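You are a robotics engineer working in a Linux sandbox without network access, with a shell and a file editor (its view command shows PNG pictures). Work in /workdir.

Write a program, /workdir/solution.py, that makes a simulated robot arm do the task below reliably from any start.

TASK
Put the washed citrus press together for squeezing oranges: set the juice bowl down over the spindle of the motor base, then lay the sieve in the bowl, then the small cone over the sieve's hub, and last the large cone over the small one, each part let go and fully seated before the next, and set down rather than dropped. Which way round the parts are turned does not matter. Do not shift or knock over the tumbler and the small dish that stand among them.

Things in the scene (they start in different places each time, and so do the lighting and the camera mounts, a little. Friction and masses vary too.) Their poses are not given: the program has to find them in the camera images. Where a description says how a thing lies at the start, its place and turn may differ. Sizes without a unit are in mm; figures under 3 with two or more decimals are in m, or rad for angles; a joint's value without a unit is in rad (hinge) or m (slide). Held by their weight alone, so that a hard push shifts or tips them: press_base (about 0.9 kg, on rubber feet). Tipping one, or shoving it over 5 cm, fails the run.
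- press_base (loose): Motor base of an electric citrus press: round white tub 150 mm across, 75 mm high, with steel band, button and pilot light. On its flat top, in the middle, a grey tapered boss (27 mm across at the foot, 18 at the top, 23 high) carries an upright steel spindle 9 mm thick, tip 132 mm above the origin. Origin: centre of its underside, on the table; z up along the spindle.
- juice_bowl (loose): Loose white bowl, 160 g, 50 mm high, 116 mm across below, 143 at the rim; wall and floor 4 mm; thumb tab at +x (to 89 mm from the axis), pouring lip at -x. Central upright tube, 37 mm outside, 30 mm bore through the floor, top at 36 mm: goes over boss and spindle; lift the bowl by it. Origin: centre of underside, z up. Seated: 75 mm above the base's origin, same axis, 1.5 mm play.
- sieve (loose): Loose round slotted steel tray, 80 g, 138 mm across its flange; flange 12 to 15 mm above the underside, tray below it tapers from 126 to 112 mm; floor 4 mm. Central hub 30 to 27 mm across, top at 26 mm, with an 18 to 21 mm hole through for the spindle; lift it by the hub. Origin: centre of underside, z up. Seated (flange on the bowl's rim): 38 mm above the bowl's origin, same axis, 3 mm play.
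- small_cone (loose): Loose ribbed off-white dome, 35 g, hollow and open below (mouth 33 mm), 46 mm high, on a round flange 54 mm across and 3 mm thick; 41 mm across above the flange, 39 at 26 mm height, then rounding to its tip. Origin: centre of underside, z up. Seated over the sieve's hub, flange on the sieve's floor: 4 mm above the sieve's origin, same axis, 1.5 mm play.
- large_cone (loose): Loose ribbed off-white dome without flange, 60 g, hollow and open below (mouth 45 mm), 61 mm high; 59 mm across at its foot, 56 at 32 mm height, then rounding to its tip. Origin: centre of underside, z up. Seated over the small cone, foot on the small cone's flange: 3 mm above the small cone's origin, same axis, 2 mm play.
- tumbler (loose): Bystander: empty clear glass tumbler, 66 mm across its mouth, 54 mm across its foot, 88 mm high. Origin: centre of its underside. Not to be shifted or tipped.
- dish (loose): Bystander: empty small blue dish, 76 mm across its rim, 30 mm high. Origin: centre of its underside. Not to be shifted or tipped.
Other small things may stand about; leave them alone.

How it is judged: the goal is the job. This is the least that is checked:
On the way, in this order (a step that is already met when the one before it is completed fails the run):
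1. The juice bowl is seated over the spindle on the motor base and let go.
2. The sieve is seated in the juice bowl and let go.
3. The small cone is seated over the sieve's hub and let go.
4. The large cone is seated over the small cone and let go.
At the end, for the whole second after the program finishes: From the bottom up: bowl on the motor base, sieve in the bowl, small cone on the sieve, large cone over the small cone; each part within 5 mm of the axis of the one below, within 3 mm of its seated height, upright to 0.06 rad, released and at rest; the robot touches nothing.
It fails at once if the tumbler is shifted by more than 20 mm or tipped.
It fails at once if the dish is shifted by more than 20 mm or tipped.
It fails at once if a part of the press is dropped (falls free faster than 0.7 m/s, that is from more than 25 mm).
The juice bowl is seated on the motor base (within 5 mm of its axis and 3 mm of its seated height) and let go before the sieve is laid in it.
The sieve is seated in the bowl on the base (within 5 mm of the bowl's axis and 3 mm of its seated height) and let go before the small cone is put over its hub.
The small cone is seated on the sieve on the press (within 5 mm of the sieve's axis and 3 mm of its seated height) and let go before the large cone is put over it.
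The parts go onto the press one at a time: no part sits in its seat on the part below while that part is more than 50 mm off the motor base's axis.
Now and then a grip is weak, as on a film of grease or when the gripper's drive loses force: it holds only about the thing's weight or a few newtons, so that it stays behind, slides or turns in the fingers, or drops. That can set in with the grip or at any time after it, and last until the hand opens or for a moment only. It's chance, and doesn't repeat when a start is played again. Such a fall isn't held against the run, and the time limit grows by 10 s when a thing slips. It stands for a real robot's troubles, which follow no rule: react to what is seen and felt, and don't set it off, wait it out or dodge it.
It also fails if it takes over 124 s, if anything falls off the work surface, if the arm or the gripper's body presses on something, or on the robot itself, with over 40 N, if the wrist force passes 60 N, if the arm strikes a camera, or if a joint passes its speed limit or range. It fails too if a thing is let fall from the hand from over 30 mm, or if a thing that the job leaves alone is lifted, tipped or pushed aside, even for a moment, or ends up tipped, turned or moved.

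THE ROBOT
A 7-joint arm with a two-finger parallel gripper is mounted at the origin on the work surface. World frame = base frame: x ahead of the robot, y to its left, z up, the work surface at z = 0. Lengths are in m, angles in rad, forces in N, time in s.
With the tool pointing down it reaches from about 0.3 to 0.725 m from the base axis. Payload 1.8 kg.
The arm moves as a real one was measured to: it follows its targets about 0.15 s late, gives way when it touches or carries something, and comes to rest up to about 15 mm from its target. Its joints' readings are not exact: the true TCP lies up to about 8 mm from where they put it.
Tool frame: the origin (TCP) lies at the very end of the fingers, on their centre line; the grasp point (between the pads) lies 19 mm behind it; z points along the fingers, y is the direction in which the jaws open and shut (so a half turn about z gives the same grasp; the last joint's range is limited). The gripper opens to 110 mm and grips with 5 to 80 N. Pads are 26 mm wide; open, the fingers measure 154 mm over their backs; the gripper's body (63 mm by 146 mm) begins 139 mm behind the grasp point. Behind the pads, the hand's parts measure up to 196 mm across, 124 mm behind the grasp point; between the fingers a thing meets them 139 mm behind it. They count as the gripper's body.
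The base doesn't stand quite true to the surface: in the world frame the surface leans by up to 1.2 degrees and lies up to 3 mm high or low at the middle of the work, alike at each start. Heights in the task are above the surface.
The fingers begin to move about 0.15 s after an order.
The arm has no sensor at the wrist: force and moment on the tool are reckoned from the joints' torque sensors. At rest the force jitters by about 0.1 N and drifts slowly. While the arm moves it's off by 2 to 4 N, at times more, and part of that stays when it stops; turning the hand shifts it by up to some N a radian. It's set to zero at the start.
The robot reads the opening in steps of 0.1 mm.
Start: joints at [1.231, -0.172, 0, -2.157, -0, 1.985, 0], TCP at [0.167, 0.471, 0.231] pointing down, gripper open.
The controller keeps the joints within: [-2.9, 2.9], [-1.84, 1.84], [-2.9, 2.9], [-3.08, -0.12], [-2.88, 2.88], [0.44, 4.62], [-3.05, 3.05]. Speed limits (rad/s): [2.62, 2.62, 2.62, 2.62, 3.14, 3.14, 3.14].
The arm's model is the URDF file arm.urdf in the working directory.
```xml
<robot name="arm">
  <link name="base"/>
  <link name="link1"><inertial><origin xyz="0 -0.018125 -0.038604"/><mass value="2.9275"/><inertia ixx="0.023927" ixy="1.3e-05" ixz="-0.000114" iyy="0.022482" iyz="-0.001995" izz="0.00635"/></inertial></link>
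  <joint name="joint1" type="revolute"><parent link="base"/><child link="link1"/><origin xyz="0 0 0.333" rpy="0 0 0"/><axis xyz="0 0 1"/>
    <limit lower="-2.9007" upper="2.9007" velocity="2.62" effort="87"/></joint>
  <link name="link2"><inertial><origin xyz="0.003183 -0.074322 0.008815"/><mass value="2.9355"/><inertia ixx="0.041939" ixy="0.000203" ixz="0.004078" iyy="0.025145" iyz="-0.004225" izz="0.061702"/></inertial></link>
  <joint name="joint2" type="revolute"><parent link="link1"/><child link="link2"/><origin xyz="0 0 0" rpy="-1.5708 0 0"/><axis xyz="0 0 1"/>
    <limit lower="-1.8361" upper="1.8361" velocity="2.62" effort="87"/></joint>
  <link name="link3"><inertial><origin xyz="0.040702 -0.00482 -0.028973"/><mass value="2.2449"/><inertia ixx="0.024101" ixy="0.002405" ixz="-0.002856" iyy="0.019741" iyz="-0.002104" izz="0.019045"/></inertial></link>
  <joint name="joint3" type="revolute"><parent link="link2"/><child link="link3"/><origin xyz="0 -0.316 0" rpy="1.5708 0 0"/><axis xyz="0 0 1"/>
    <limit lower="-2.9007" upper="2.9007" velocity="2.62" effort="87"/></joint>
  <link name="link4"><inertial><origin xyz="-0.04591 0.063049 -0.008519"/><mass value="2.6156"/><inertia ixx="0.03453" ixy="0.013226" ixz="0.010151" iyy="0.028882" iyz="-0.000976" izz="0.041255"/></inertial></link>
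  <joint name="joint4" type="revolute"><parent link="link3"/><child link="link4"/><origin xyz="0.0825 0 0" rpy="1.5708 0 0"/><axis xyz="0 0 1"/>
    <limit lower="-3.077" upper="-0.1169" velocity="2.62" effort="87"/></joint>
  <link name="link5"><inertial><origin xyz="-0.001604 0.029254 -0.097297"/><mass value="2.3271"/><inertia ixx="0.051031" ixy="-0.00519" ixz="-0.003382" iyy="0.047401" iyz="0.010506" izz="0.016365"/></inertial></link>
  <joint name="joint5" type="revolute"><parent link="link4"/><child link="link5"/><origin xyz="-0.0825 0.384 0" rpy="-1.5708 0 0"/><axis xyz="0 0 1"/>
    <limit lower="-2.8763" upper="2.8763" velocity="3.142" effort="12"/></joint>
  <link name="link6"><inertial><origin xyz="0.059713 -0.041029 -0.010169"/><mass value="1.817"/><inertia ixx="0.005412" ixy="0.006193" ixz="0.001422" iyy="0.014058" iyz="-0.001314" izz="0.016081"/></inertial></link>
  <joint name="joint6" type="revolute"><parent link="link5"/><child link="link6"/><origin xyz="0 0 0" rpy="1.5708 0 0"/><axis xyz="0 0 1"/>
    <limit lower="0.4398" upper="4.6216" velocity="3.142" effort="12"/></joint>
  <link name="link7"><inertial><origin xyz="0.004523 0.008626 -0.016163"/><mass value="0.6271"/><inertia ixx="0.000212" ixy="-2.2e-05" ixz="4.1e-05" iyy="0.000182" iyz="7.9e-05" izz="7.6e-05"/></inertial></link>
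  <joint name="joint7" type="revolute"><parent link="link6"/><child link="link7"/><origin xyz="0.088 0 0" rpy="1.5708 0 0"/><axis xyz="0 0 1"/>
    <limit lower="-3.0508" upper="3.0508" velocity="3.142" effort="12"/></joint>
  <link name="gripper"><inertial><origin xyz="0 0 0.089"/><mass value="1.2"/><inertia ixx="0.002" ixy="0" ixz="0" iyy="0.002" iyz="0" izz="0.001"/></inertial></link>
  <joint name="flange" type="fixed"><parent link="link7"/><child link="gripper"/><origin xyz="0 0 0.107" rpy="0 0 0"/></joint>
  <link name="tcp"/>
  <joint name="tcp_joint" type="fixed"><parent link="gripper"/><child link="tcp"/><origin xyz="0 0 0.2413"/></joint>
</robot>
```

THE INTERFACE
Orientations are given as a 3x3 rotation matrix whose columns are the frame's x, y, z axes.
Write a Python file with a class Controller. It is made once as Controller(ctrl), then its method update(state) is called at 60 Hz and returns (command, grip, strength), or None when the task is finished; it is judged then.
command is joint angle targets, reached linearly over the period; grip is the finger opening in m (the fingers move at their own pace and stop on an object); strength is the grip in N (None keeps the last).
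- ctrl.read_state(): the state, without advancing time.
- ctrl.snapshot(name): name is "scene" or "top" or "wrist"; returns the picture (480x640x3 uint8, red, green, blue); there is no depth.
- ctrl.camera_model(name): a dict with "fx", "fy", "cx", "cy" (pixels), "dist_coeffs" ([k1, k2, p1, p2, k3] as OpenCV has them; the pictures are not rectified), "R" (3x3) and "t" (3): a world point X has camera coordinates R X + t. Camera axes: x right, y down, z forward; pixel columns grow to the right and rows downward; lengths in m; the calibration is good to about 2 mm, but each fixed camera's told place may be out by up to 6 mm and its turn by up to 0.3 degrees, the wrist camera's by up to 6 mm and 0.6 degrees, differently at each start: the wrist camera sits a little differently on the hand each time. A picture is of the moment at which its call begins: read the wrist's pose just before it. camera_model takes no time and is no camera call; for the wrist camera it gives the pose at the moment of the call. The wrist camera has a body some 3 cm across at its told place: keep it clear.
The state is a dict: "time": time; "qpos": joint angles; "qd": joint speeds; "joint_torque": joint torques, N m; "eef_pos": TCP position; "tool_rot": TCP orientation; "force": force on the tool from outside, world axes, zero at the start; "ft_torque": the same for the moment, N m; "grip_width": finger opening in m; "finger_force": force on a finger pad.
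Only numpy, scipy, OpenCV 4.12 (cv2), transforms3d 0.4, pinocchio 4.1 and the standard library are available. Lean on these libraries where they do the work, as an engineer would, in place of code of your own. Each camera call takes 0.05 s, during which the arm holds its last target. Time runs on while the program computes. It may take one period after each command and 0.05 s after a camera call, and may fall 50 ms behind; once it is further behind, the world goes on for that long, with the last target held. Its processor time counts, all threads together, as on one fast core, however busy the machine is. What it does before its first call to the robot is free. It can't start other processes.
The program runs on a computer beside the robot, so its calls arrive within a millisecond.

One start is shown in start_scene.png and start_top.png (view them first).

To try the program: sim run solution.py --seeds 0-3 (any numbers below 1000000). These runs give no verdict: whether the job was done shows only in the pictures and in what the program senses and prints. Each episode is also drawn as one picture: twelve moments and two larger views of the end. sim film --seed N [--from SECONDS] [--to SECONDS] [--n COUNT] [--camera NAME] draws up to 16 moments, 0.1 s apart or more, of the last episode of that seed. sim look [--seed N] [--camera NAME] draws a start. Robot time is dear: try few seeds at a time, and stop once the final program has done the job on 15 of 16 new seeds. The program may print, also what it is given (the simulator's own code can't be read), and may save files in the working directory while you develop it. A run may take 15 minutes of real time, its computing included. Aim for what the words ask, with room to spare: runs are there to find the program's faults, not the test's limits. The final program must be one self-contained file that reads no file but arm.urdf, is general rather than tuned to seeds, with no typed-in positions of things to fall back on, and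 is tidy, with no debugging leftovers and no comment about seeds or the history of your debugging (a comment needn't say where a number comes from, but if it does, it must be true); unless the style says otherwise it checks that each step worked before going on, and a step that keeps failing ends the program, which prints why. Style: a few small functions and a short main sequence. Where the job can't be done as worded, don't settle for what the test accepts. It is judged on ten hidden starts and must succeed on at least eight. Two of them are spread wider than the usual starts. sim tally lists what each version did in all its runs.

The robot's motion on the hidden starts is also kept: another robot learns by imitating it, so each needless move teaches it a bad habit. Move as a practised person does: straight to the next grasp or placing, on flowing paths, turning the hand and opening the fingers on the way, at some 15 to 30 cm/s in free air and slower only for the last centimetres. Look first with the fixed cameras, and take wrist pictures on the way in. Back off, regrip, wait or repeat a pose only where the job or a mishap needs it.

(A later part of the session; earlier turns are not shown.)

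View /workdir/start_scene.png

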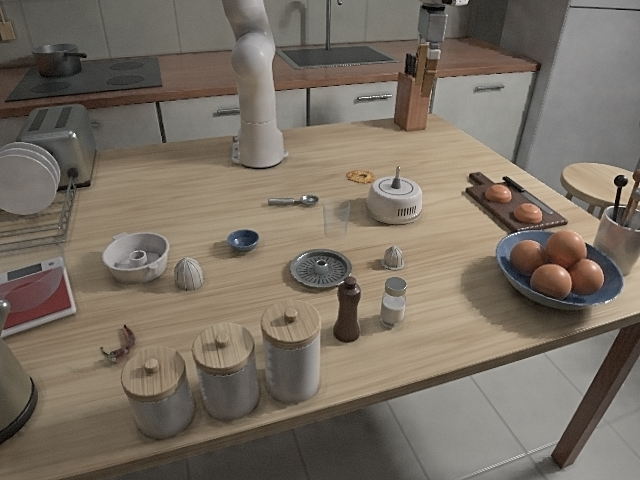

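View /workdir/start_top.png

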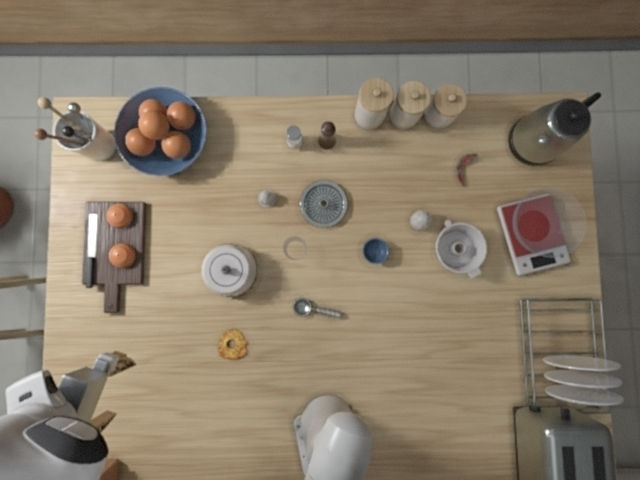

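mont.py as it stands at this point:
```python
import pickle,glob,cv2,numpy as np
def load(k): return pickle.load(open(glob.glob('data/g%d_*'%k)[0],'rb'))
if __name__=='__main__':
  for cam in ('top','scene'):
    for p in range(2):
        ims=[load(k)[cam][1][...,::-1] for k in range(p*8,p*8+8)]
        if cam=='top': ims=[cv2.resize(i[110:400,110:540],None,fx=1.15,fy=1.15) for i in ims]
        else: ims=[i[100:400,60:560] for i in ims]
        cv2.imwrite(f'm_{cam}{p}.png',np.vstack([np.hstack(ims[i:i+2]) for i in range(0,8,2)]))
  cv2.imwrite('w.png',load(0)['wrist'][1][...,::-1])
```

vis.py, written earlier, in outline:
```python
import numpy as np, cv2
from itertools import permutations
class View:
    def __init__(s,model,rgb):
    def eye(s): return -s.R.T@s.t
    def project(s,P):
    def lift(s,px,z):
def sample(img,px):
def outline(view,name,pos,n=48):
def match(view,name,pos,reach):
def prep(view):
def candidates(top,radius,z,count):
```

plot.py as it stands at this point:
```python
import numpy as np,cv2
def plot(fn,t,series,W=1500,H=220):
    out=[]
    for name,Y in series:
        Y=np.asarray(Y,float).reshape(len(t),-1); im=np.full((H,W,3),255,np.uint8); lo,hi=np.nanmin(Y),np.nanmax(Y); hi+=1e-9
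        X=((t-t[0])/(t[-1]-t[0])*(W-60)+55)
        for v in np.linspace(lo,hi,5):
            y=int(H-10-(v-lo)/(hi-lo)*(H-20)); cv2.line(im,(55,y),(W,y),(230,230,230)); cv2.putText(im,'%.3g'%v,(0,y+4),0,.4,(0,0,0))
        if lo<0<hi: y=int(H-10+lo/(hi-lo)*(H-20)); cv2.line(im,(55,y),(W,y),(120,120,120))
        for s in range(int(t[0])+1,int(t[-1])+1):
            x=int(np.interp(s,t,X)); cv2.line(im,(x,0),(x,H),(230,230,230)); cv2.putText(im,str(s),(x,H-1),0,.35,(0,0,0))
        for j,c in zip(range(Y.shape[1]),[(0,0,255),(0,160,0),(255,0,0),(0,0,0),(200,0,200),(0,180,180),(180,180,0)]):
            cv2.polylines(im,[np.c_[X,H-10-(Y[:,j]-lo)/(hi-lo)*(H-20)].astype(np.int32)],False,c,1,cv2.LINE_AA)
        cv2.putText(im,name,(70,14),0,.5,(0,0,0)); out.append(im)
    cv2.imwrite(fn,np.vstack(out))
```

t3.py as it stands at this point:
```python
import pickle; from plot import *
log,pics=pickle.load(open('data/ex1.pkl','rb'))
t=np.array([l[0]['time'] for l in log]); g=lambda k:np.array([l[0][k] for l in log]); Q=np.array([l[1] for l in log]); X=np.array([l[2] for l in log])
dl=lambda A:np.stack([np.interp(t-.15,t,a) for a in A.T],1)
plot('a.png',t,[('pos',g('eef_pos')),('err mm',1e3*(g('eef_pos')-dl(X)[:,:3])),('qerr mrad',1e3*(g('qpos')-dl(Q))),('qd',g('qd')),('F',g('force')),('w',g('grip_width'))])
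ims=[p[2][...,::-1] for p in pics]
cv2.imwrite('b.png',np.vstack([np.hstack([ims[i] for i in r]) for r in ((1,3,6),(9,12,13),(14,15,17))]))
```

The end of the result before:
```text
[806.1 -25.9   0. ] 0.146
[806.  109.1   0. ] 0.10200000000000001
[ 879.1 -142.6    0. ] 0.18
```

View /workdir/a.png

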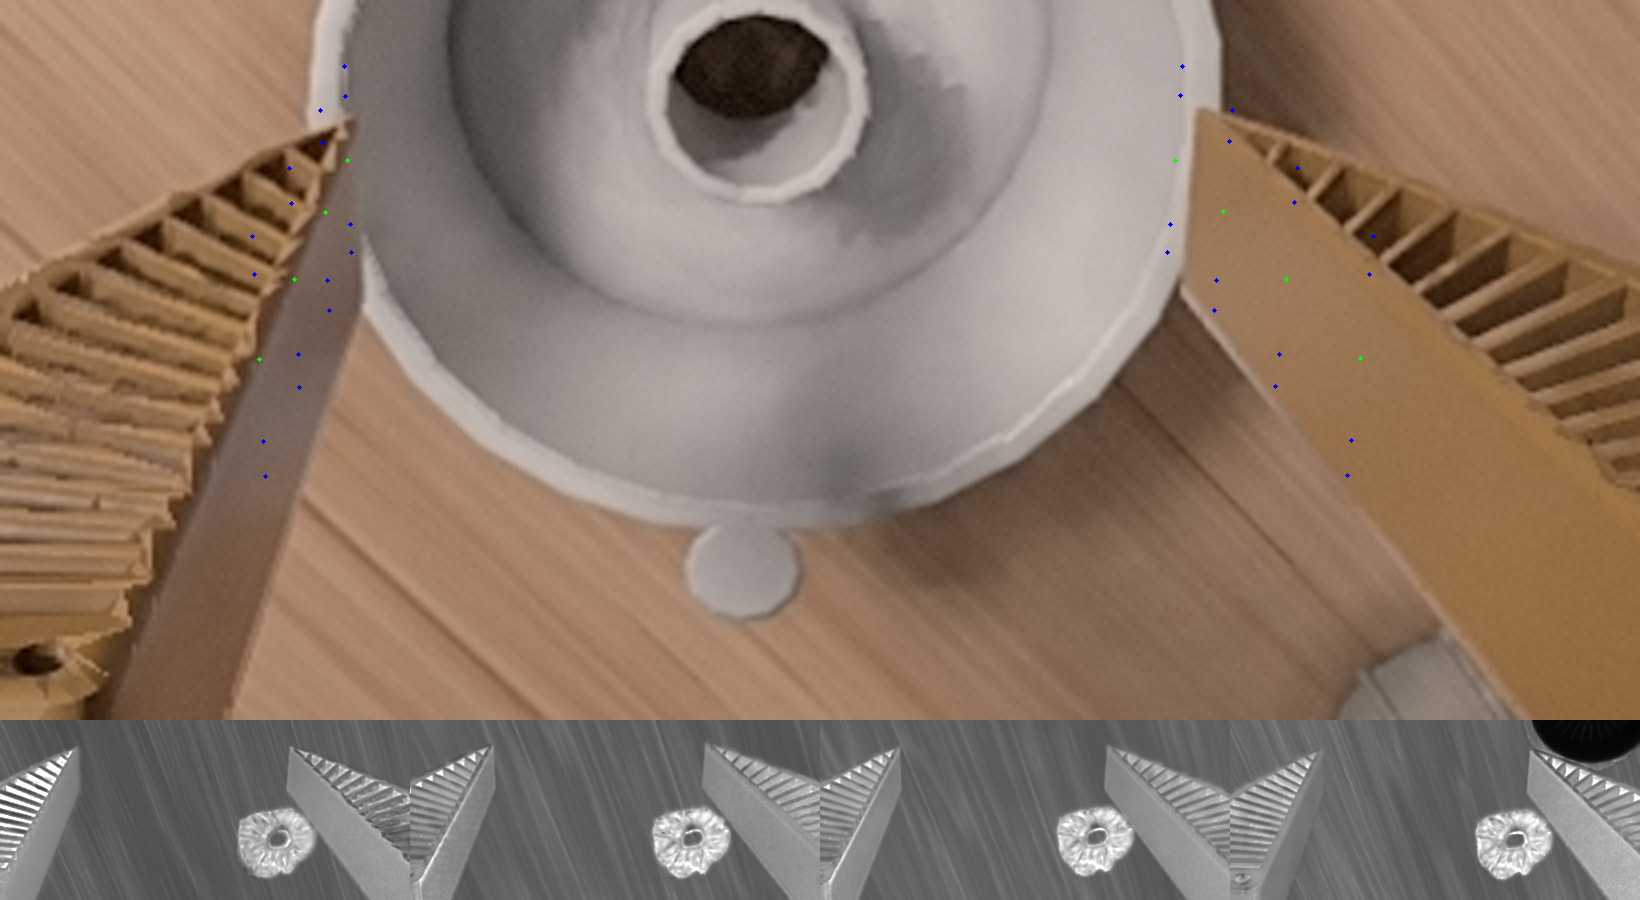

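```bash
cd /workdir; cat > t8.py <<'E'
from mont import *; from vis import *
from scipy.optimize import least_squares
from scipy.spatial.transform import Rotation as Ro
np.set_printoptions(precision=2,suppress=True,linewidth=170)
def fingers(w,g):
    P=[];T=[]
    zs=np.array([0,10,20,30,40,50,60.])
    for s in(-1,1):
        for x in np.linspace(-10,10,11): P.append([x,s*(w+g[0]),0]);T.append([1,0,0])
        for z in np.linspace(4,90,22): P.append([-g[1],s*(w+g[0]),-z]);T.append([0,0,1])
        for z in np.linspace(3,58,22):
            f=lambda z:g[2]+g[3]*z+g[4]*z*z/100
            P.append([g[1],s*(w+f(z)),-z]);T.append([0,s*(f(z+1)-f(z)),-1])
    return np.array(P)*MM,np.array(T)*MM
V=[]
for k in range(16):
    d=load(k); st=d['st']; v=View(*d['wrist']); v.t=v.t+v.R@st['eef_pos']; v.R=v.R@st['tool_rot']; v.w=st['grip_width']*500; V.append(v)
mv=lambda P,x:Ro.from_rotvec(x[3:]*1e-3).apply(P)+x[:3]*MM
def obs(v,x,g,reach):
    P,T=fingers(v.w,g); p=v.project(mv(P,x)); d=v.project(mv(P+T,x))-p; d/=np.linalg.norm(d,axis=1,keepdims=True); n=np.c_[d[:,1],-d[:,0]]
    n*=np.repeat([1,1,-1,-1,-1,1],[11,22,22,11,22,22])[:,None]*np.repeat([-1,1,-1,-1,1,-1],[11,22,22,11,22,22])[:,None]
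    return p,n
g=np.array([0,12.9,1,.35,-.1]); X=np.zeros((16,6))
v=V[1]; im=cv2.resize(v.rgb[...,::-1],None,fx=2,fy=2); p,n=obs(v,X[0],g,0)
for a,b in zip(p,n): cv2.line(im,tuple((a*2).astype(int)),tuple(((a+5*b)*2).astype(int)),(0,255,0)); cv2.circle(im,tuple((a*2).astype(int)),2,(255,0,0),-1)
cv2.imwrite('a.png',im)
E
python t8.py
```

View /workdir/a.png

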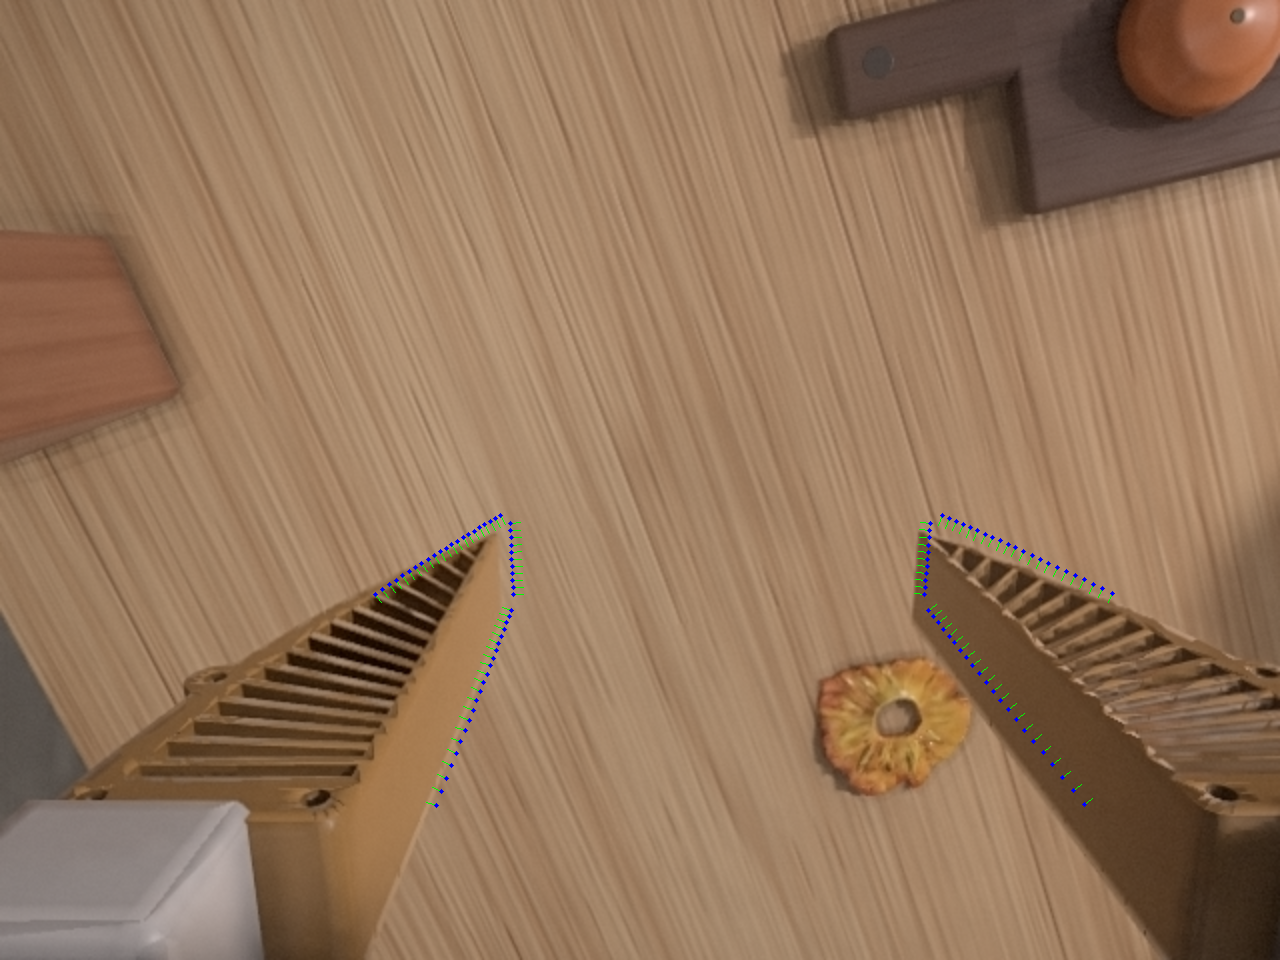

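```bash
cd /workdir; cat > vis2.py <<'E'
import numpy as np, cv2
from scipy.spatial.transform import Rotation
MM=1e-3
PROFILES={
 'base':[(73,0),(75,10),(75,50),(70,66),(60,75)],
 'bowl':[(58,0),(71.5,50)],
 'sieve':[(56,0),(69,12),(69,15)],
 'small':[(27,0),(27,3),(19.5,26),(15,37),(8,44),(1,46)],
 'large':[(29.5,0),(28,32),(22,48),(12,58),(1,61)],
}
RINGS={'base':[(50,75),(53,75)],'bowl':[(67.5,50),(18.5,36),(15,36)],'sieve':[(59,15),(13.5,26),(9,26)],'small':[],'large':[]}
ANG=np.linspace(0,2*np.pi,72,endpoint=False); CIRCLE=np.c_[np.cos(ANG),np.sin(ANG)]
class View:
    def __init__(s,model,rgb):
        s.f=np.array([model['fx'],model['fy']]); s.c=np.array([model['cx'],model['cy']])
        s.k1=model['dist_coeffs'][0]; s.R=model['R']; s.t=model['t']; s.rgb=rgb
        lg=cv2.log(cv2.GaussianBlur(rgb.astype(np.float32),(0,0),.7)+8)
        s.img=cv2.transform(lg,np.array([[3,0,-3],[0,1,0]],np.float32))
    @property
    def eye(s): return -s.R.T@s.t
    def project(s,P):
        c=np.asarray(P)@s.R.T+s.t; u=c[...,:2]/c[...,2:]
        return u*(1+s.k1*(u*u).sum(-1,keepdims=True))*s.f+s.c
    def lift(s,px,z):
        u=(px-s.c)/s.f; u=u/(1+s.k1*(u*u).sum(-1,keepdims=True))
        d=np.concatenate([u,np.ones_like(u[...,:1])],-1)@s.R
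        return s.eye+d*((z-s.eye[2])/d[...,2:])
def sample(img,px):
    return cv2.remap(img,px.astype(np.float32),None,cv2.INTER_LINEAR,borderMode=cv2.BORDER_REPLICATE)
def rings(rz): return np.concatenate([np.c_[CIRCLE*r,np.full(len(CIRCLE),z)] for r,z in rz])*MM
def contour(view,name,pos):
    P=rings(PROFILES[name]); px=view.project(P+pos)
    Ps=[P[(px@CIRCLE.T).argmax(0)]]; N=[CIRCLE]
    for rz in RINGS[name]:
        P=rings([rz]); px=view.project(P+pos); d=np.roll(px,1,0)-np.roll(px,-1,0)
        Ps.append(P); N.append(d[:,::-1]*[1,-1]/np.linalg.norm(d,axis=1,keepdims=True))
    return np.concatenate(Ps),np.concatenate(N)
def strength(view,px,n):
    d=sample(view.img,px+.8*n)-sample(view.img,px-.8*n)
    return np.hypot(d[...,0],d[...,1])
def best_shift(view,px,n,reach):
    r=np.arange(-reach,reach+.1,1.5); sh=np.stack(np.meshgrid(r,r),-1).reshape(-1,1,2)
    return sh[np.tanh(strength(view,px+sh,n)/.3).sum(1).argmax(),0]
def nearest_edges(view,px,n,reach):
    r=np.arange(-reach,reach+.01,.25)
    s=strength(view,px[:,None]+r[:,None]*n[:,None],n[:,None])
    peak=np.pad((s[:,1:-1]>=s[:,:-2])&(s[:,1:-1]>=s[:,2:]),((0,0),(1,1)))
    s=s*peak; k=(s*np.exp(-(r/reach)**2)).argmax(1)
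    return r[k],np.tanh(s[np.arange(len(k)),k]/.3)
def refine(view,model,x,sigma,reaches=(4,3,2,2)):
    x0=x.copy()
    for reach in reaches:
        place,n=model(x); px=view.project(place(x))
        off,w=nearest_edges(view,px,n,reach)
        J=np.stack([((view.project(place(x+d))-px)*n).sum(1)/1e-4 for d in np.eye(len(x))*1e-4],1)
        dx=np.zeros(len(x))
        for _ in range(4):
            u=w/(1+((off-J@dx)/(.3*reach))**2)
            dx=np.linalg.solve(J.T*u@J+np.diag(sigma**-2.),J.T@(u*off)+(x0-x)/sigma**2)
        x=x+dx
    return x,(w*(np.abs(off-J@dx)<1)),(px,n,off-J@dx,w)
def draw(view,dbg,S=3,pad=20):
    px,n,off,w=dbg; lo=np.clip(px.min(0)-pad,0,None).astype(int); hi=(px.max(0)+pad).astype(int)
    im=cv2.resize(view.rgb[lo[1]:hi[1],lo[0]:hi[0],::-1],None,fx=S,fy=S,interpolation=cv2.INTER_CUBIC)
    for p,o,u in zip(px,off,w): cv2.circle(im,tuple(((p-lo+.5)*S).astype(int)),1,(0,255,0) if abs(o)<1 and u>.3 else (0,0,255),-1)
    return im
E
cat > t8.py <<'E'
from mont import *; from vis2 import *
from scipy.optimize import least_squares
np.set_printoptions(precision=2,suppress=True,linewidth=170)
def fingers(w,g):
    P=[];T=[]
    for s in(-1,1):
        for x in np.linspace(-10,10,14): P.append([x,s*(w+g[0]),0]);T.append([1,0,0])
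        for z in np.linspace(4,100,22): P.append([-12.9,s*(w+g[0]),-z]);T.append([0,0,1])
        for z in np.linspace(3,58,22):
            f=lambda z:g[1]+g[2]*z+g[3]*z*z/100
            P.append([12.9,s*(w+f(z)),-z]);T.append([0,s*(f(z+1)-f(z)),-1])
    return np.array(P)*MM,np.array(T)*MM
V=[]
for k in range(16):
    d=load(k); st=d['st']; v=View(*d['wrist']); v.t=v.t+v.R@st['eef_pos']; v.R=v.R@st['tool_rot']; v.w=st['grip_width']*500; v.img[...,1]*=.3; V.append(v)
def mv(v,P,x): return Rotation.from_rotvec(x[3:]).apply(P-v.eye)+v.eye+x[:3]
g=np.array([0,1,.4,-.1])
for it in range(6):
    X=[];O=[];dbs=[]
    for v in V:
        P,T=fingers(v.w,g); p=v.project(P); d=v.project(P+T)-p; n=d[:,::-1]*[1,-1]/np.linalg.norm(d,axis=1,keepdims=True)
        near=P[:,2]>-.04; sh=best_shift(v,p[near],n[near],21); x=np.r_[v.lift(v.project(np.zeros(3))+sh,0),0,0,0]
        x,q,db=refine(v,lambda x:((lambda y:mv(v,P,y)),n),x,np.array([.004]*3+[.006]*3),(6,4,3,2,2)); X.append(x); dbs.append(db)
        p=v.project(mv(v,P,x)); off,w=nearest_edges(v,p,n,2.5); O.append((p+off[:,None]*n,n,w))
    def res(z):
        g=z[:4]; X=z[4:].reshape(-1,6)*1e-3
        return np.concatenate([((v.project(mv(v,fingers(v.w,g)[0],x))-o[0])*o[1]).sum(1)*o[2] for v,x,o in zip(V,X,O)]+[(X*1e3/[3,3,3,5,5,5]).ravel()*.5])
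    r=least_squares(res,np.r_[g,np.ravel(X)*1e3],loss='soft_l1',f_scale=.5,max_nfev=6); g=r.x[:4]; print(g,r.fun.std())
X=np.array(X)*1e3; print(X,X.mean(0),X.std(0)); print(np.median([d[2] for d in dbs],0))
cv2.imwrite('a.png',np.vstack([cv2.resize(draw(V[k],dbs[k]),(1300,480)) for k in (1,10,11)]))
E
python t8.py
```

View /workdir/a.png

```text
[ 0.17 -2.01  0.5  -0.18] 0.46388651965738886
[ 0.19 -2.95  0.53 -0.22] 0.4477346749077489
[ 0.2  -3.21  0.54 -0.23] 0.4638352986353738
[ 0.21 -3.15  0.54 -0.23] 0.45200601356740794
[ 0.19 -3.2   0.54 -0.23] 0.45843386967412075
[ 0.22 -3.17  0.54 -0.24] 0.456677278593229
[[-4.5   2.88 -0.87  5.64 -0.81 -3.43]
 [-2.86 -3.02 -1.08  2.69 -2.86 -1.32]
 [-4.73  1.67  0.86 -3.3  -3.04  6.52]
 [-0.33  1.19 -1.99  3.22 -3.46 -0.28]
 [ 0.75  0.54  5.37  1.16 -4.09 -4.7 ]
 [ 3.2   2.32  0.08  3.4   0.34  0.97]
 [-0.84  2.85 -4.05  2.6  -3.24 -1.16]
 [-1.44 -1.94 -0.73 -3.17 -2.22 -5.6 ]
 [-2.76 -2.27 -1.06 -6.69 -0.43  4.05]
 [-1.78  3.55 -1.21  0.18  1.79 -1.  ]
 [-4.45 -2.84  3.11  3.48 -0.16 -1.38]
 [-6.08  2.2   2.25 -5.04  0.74  2.09]
 [ 1.3   0.1  -4.66  4.54 -6.67 -5.11]
 [-0.54  4.08 -2.67 -2.57 -1.93  5.79]
 [-4.21  1.71 -0.68  0.08  0.96 -1.63]
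 [ 0.77 -4.21 -3.57  3.1  -8.09  2.42]] [-1.78  0.55 -0.68  0.58 -2.07 -0.24] [2.52 2.53 2.55 3.57 2.65 3.56]
[ 0.01 -0.   -0.23  0.02  0.02  0.03 -0.02 -0.02 -0.01 -0.02 -0.03  0.3   0.15 -0.26 -0.19  0.    0.   -0.04 -0.06  0.01  0.   -0.16  0.01 -0.01 -0.02  0.18 -0.    0.02
  0.08  0.08  0.08  0.08  0.19 -0.01  0.05  0.06  0.11 -0.23 -0.26  0.2   0.06 -0.13  0.07  0.27 -0.28 -0.3   0.22 -0.34 -0.21  0.22  0.38 -0.01  0.02  0.17 -0.03  0.02
 -0.25 -0.22 -0.01  0.    0.01  0.01  0.   -0.01  0.04  0.01  0.02 -0.01 -0.01  0.03  0.    0.02  0.    0.36  0.02  0.01  0.02 -0.23 -0.27 -0.14 -0.18 -0.24 -0.09  0.11
  0.   -0.15 -0.05  0.11  0.1  -0.1  -0.01 -0.2  -0.12 -0.24  0.2  -0.47  0.01 -0.03 -0.26  0.53 -0.27 -0.24  0.49 -0.13 -0.12  1.22 -0.26 -0.15  1.49 -0.08 -0.01 -0.38
 -0.11 -0.54  0.04  0.02]
```

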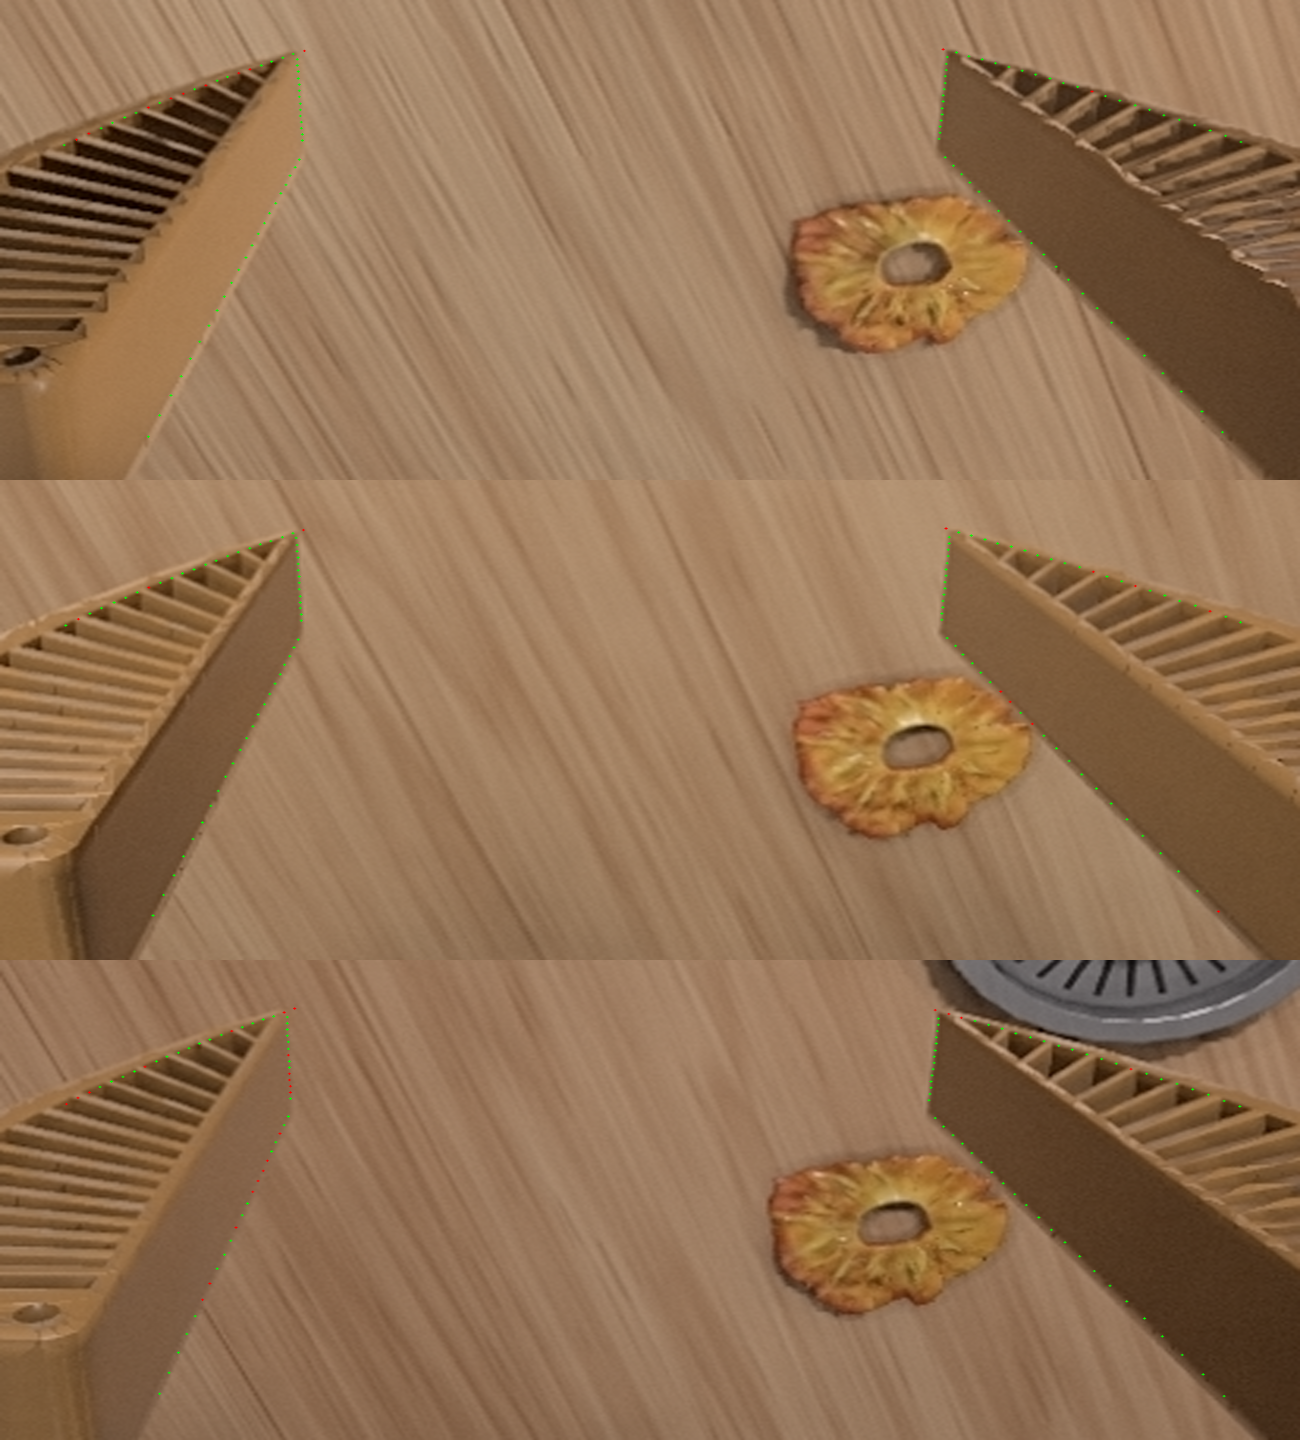

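```bash
cd /workdir; cat > t9.py <<'E'
from mont import *; from vis2 import *
import time
np.set_printoptions(precision=2,suppress=True,linewidth=170)
def calib(m,rgb,st):
    v=View(m,rgb); v.t=v.t+v.R@st['eef_pos']; v.R=v.R@st['tool_rot']; w=st['grip_width']/2+.0002
    e=np.r_[[[x,0] for x in np.linspace(-10,10,16)],[[-13,-z] for z in np.linspace(3,100,32)]]*MM; T=np.tile(np.repeat([[1,0,0],[0,0,1]],[16,32],0),(2,1))*MM
    P=np.concatenate([np.insert(e,1,s*w,1) for s in(-1,1)])
    p=v.project(P); d=v.project(P+T)-p; n=d[:,::-1]*[1,-1]/np.linalg.norm(d,axis=1,keepdims=True)
    mv=lambda x:Rotation.from_rotvec(x[3:]).apply(P-v.eye)+v.eye+x[:3]
    near=P[:,2]>-.05; sh=best_shift(v,p[near],n[near],21); x=np.r_[v.lift(v.project(np.zeros(3))+sh,0),0,0,0]
    x,q,db=refine(v,lambda x:(mv,n),x,np.array([.004]*3+[.006]*3),(6,4,3,2,2))
    A=Rotation.from_rotvec(x[3:]).as_matrix(); R=v.R@A; t=v.R@(v.eye+x[:3]-A@v.eye)+v.t
    return R,t,x,q.mean(),Rotation.from_rotvec(x[3:]).apply(-v.eye)+v.eye+x[:3]
def wview(m,rgb,st,cal):
    v=View(m,rgb); v.R=cal[0]@st['tool_rot'].T; v.t=cal[1]-v.R@st['eef_pos']; return v
def fit(v,name,pos):
    P,n=contour(v,name,pos); pos=v.lift(v.project(pos)+best_shift(v,v.project(P+pos),n,24),pos[2])
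    def model(x):
        P,n=contour(v,name,x); return (lambda y:P+y),n
    return refine(v,model,pos,np.array([.01,.01,.01]),(5,4,3,2,2))
if __name__=='__main__':
  X=[]
  for k in range(16):
    d=load(k); c=calib(*d['wrist'],d['st']); print(c[2]*1e3,round(c[3],2),c[4]*1e3); X.append(np.r_[c[2],c[4]]*1e3)
  print(np.mean(X,0),np.std(X,0))
  log,pics=pickle.load(open('data/ex1.pkl','rb'))
  for p in pics[:16]: print(calib(p[1],p[2],p[0])[4]*1e3,end='')
  cal=calib(pics[0][1],pics[0][2],pics[0][0]); ims=[]
  for name,pos,idx in (('bowl',[.42,.44,0],(1,2,3)),('large',[.42,.23,0],(4,5,6)),('sieve',[.63,0,0],(7,8,9)),('small',[.63,-.2,0],(10,11,12)),('base',[.45,-.21,0],(13,14,15))):
    for i in idx:
        st,m,rgb=pics[i]; t=time.time(); v=wview(m,rgb,st,cal); x,q,db=fit(v,name,np.array(pos,float)); print(name,x*1e3,q.reshape(-1,72).mean(1),np.median(db[2].reshape(-1,72),1),time.time()-t)
    ims.append(cv2.resize(draw(v,db),(600,600)))
  cv2.imwrite('a.png',np.vstack([np.hstack(ims[:3]),np.hstack(ims[3:]+ims[:1])]))
E
python t9.py
```

View /workdir/a.png

```text
[-4.34  3.11 -0.94  6.48 -2.55 -2.83] 0.84 [-4.85  1.9  -1.01]
[-2.68 -2.68 -0.78  3.39 -1.86  0.7 ] 0.75 [-3.11 -3.48 -0.86]
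[-4.99  0.91  1.15 -5.17 -1.98  2.3 ] 0.82 [-5.47  1.87  0.89]
[-0.33  1.1  -2.03  3.07 -3.04 -0.71] 0.81 [-0.99  0.48 -2.21]
[ 0.84  0.84  5.45  1.63 -3.93 -2.61] 0.81 [0.02 0.68 5.18]
[3.02 2.09 0.6  1.99 1.95 0.59] 0.61 [3.44 1.6  0.79]
[-0.96  2.46 -3.91  1.77 -2.11 -3.57] 0.74 [-1.36  2.34 -4.04]
[-0.9  -1.29 -0.62 -1.85 -5.1  -1.4 ] 0.83 [-2.   -0.77 -1.05]
[-2.51 -1.81 -1.07 -5.68 -2.91  7.3 ] 0.78 [-3.29 -1.11 -1.41]
[-1.26  3.58 -1.04  0.58 -0.29 -1.25] 0.54 [-1.3   3.55 -1.05]
[-6.44 -3.56  2.83 -0.99  3.6   3.5 ] 0.62 [-5.71 -3.61  3.09]
[-6.12  1.89  2.31 -5.82 -0.2   0.31] 0.66 [-6.17  3.16  2.17]
[ 1.18  0.91 -4.32  5.5  -1.3   0.95] 0.68 [ 0.88 -0.39 -4.31]
[-0.72  3.37 -2.52 -4.32 -0.69  1.89] 0.69 [-0.91  4.18 -2.66]
[-4.36  1.59 -0.49 -0.35  0.24 -2.3 ] 0.69 [-4.26  1.84 -0.48]
[ 0.84 -4.18 -3.33  3.38 -6.57  1.65] 0.73 [-0.65 -5.05 -3.78]
[-1.86  0.52 -0.54  0.23 -1.67  0.28 -2.23  0.45 -0.67] [2.69 2.4  2.5  3.79 2.44 2.68 2.57 2.61 2.53]
[-4.89  1.91 -1.04][-4.9   1.88 -1.09][-4.65  1.94 -1.68][-4.42  1.91 -1.41][-4.53  1.81 -0.57][-4.63  1.9  -1.09][-4.34  2.07 -2.45][-4.28  1.87 -1.22][-4.49  1.97 -1.25][-4.29  1.87 -0.69][-5.97  1.81 -1.36][-6.01  1.9  -1.26][-4.4   1.94 -1.21][-4.38  1.93 -0.27][-4.45  1.95 -1.21][-4.47  1.94 -1.46]bowl [417.53 433.16   6.08] [0.25 0.44 0.16 0.46] [-0.37 -0.57 -0.25  0.54] 0.019385337829589844
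bowl [421.24 431.62   5.67] [0.27 0.48 0.13 0.49] [-0.2  -0.5  -0.4   0.56] 0.01643681526184082
bowl [420.52 432.73   1.6 ] [0.19 0.34 0.08 0.36] [-0.21 -0.42 -0.65  0.09] 0.01602649688720703
large [423.42 216.55  -3.48] [0.61] [0.01] 0.008234739303588867
large [421.75 217.06  -3.51] [0.61] [-0.03] 0.0066509246826171875
large [420.47 218.89  -2.67] [0.53] [0.05] 0.006548404693603516
sieve [634.95 -12.69   1.94] [0.66 0.87 0.21 0.99] [ 0.63 -0.24 -1.02 -0.23] 0.015410900115966797
sieve [631.51 -13.41  -0.8 ] [0.54 0.64 0.33 0.92] [ 0.77 -0.48 -0.97 -0.25] 0.018405914306640625
sieve [631.54 -10.86   1.79] [0.47 0.55 0.29 0.97] [ 0.19 -0.22 -0.22 -0.04] 0.016385793685913086
small [ 633.61 -209.15    7.11] [0.87] [-0.03] 0.007935047149658203
small [ 631.81 -208.82    5.73] [0.9] [0.01] 0.007489681243896484
small [ 632.22 -206.77    6.76] [0.85] [-0.02] 0.006668567657470703
base [ 435.7  -223.66    4.04] [0.11 0.21 0.16] [-0.09 -0.53 -0.93] 0.012358665466308594
base [ 433.54 -221.64    2.68] [0.13 0.16 0.14] [-0.21 -0.47 -0.55] 0.014390230178833008
base [ 432.68 -218.24    0.9 ] [0.16 0.18 0.13] [-0.21 -0.43 -0.5 ] 0.014530658721923828
```

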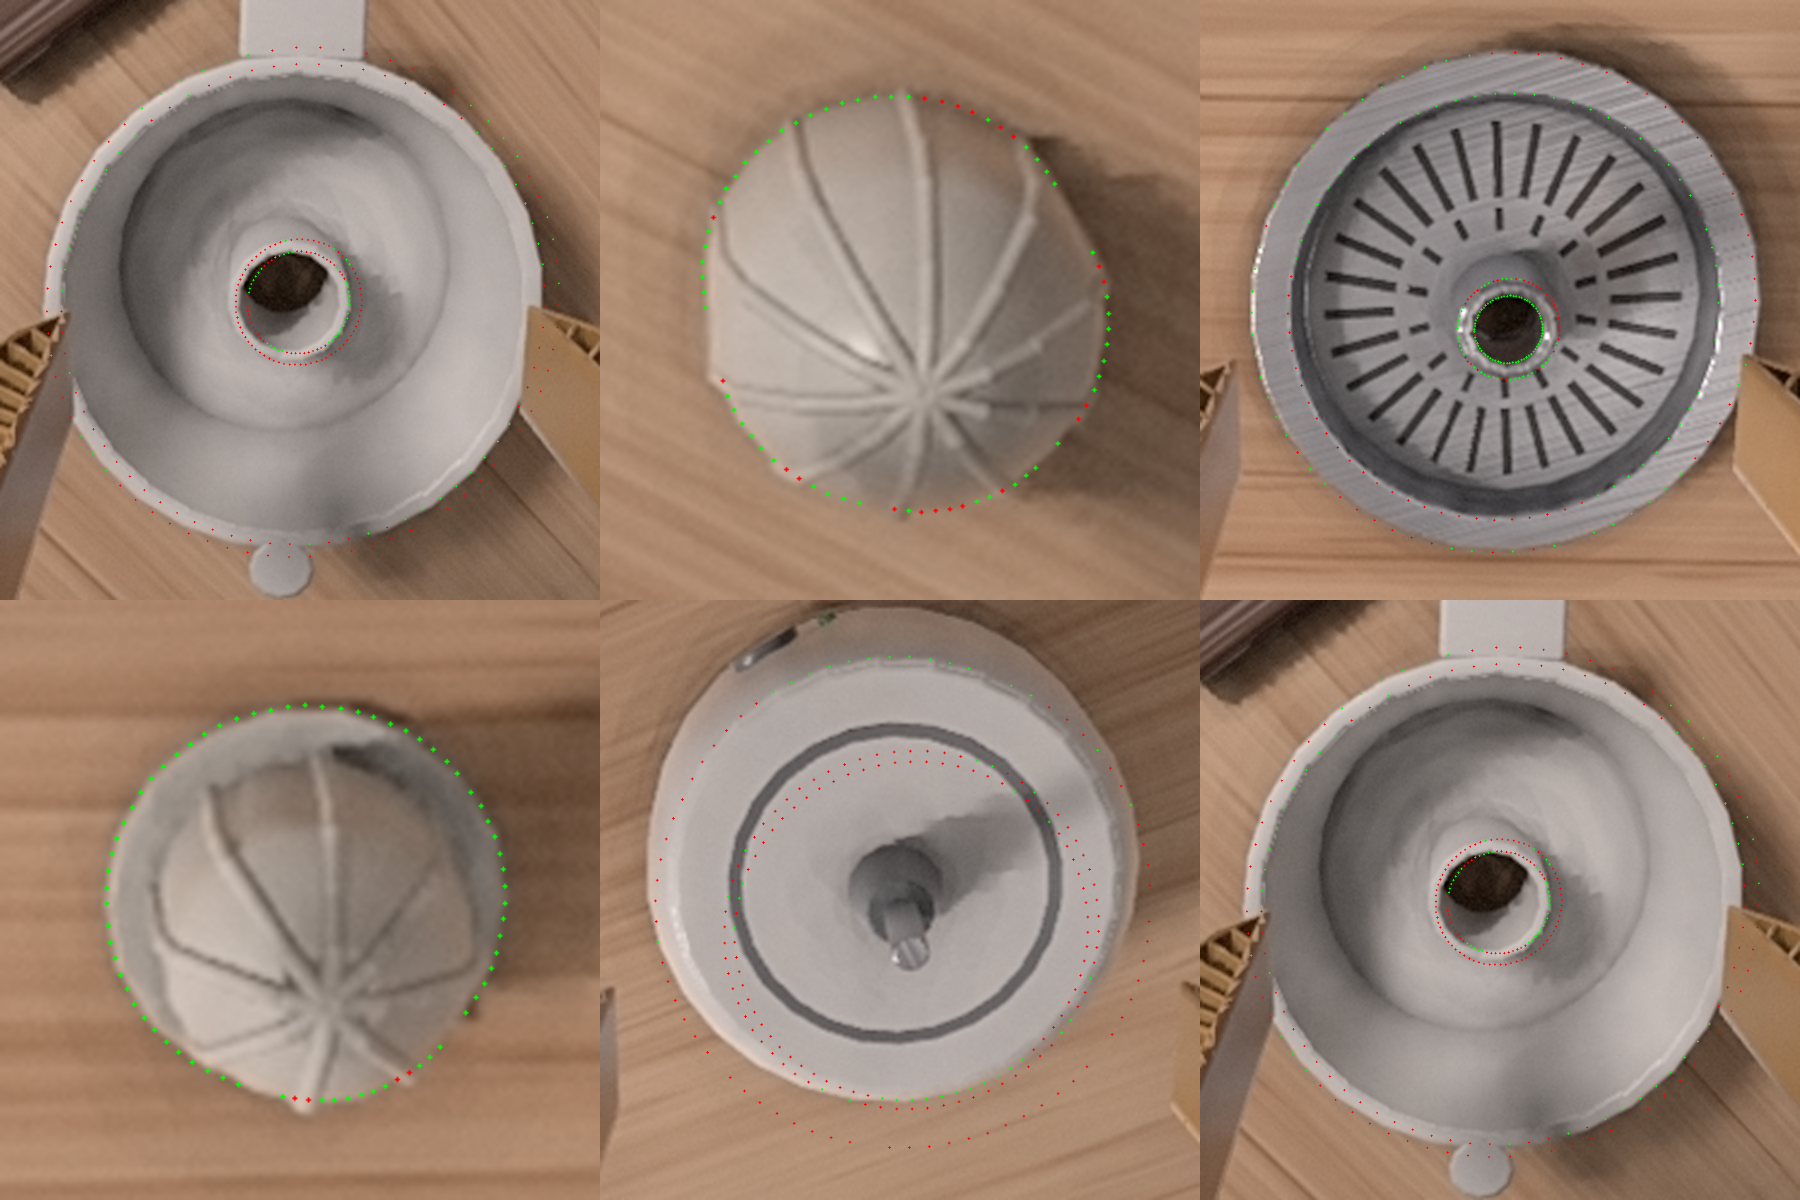

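```bash
cd /workdir; cat > t10.py <<'E'
from t9 import *; import vis2; from plot import plot
log,pics=pickle.load(open('data/ex1.pkl','rb'))
cal=calib(pics[0][1],pics[0][2],pics[0][0])
def fit(v,name,pos):
    best=(-1,)
    for dz in (-12,-6,0,6,12):
        p=pos+[0,0,dz*MM]; P,n=contour(v,name,p); px=v.project(P+p); sh=best_shift(v,px,n,30)
        s=np.tanh(strength(v,(px+sh)[None],n)/.3).sum()
        if s>best[0]: best=(s,v.lift(v.project(p)+sh,p[2]))
    def model(x):
        P,n=contour(v,name,x); return (lambda y:P+y),n
    return refine(v,model,best[1],np.array([.02,.02,.02]),(5,4,3,2,2))
RINGS['bowl']=[]; RINGS['base']=[]; RINGS['sieve']=[]; PROFILES['base']=[(75,0),(75,30),(73,55),(68,70),(62,75)]
out=[]
for name,pos,idx,zs in (('bowl',[.42,.44,0],(1,2,3),(50,36,4)),('sieve',[.63,-.01,0],(7,8,9),(15,26,4)),('base',[.44,-.21,0],(13,14,15),(75,98,0))):
    for i in idx:
        st,m,rgb=pics[i]; v=wview(m,rgb,st,cal); x,q,db=fit(v,name,np.array(pos,float)); print(name,x*1e3,q.mean())
    row=[]
    for z in zs:
        r=np.arange(0,80,.2); a=np.linspace(0,2*np.pi,500); P=np.stack([np.outer(r,np.cos(a)),np.outer(r,np.sin(a)),np.full((len(r),500),z)],-1)*MM+x
        im=sample(v.rgb,v.project(P))[...,::-1].copy()
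        for k in range(0,80,5): cv2.line(im,(0,k*5),(20,k*5),(0,0,255)); cv2.line(im,(240,k*5),(250,k*5),(0,0,255)); cv2.putText(im,str(k),(22,k*5+4),0,.4,(0,0,255))
        row.append(im)
    out.append(np.hstack(row))
cv2.imwrite('a.png',np.vstack(out))
d=load(5); cv2.imwrite('b.png',np.hstack([cv2.resize(load(5)['scene'][1][195:290,140:240,::-1],None,fx=8,fy=8,interpolation=cv2.INTER_CUBIC),cv2.resize(load(5)['scene'][1][225:320,210:310,::-1],None,fx=8,fy=8,interpolation=cv2.INTER_CUBIC)]))
E
python t10.py
```

View /workdir/a.png

View /workdir/b.png

```text
bowl [419.71 433.57  -3.22] 0.8555751
bowl [419.42 431.48  -5.17] 0.8458956
bowl [417.73 432.82  -5.34] 0.6630996
sieve [635.23 -12.16   5.2 ] 0.88056237
sieve [632.71 -13.59   2.88] 0.9039401
sieve [632.46 -11.31   3.11] 0.81782216
base [ 447.22 -221.57   -0.57] 0.6318257
base [ 448.09 -220.14    0.28] 0.708444
base [ 448.3  -219.72    0.42] 0.72698367
```

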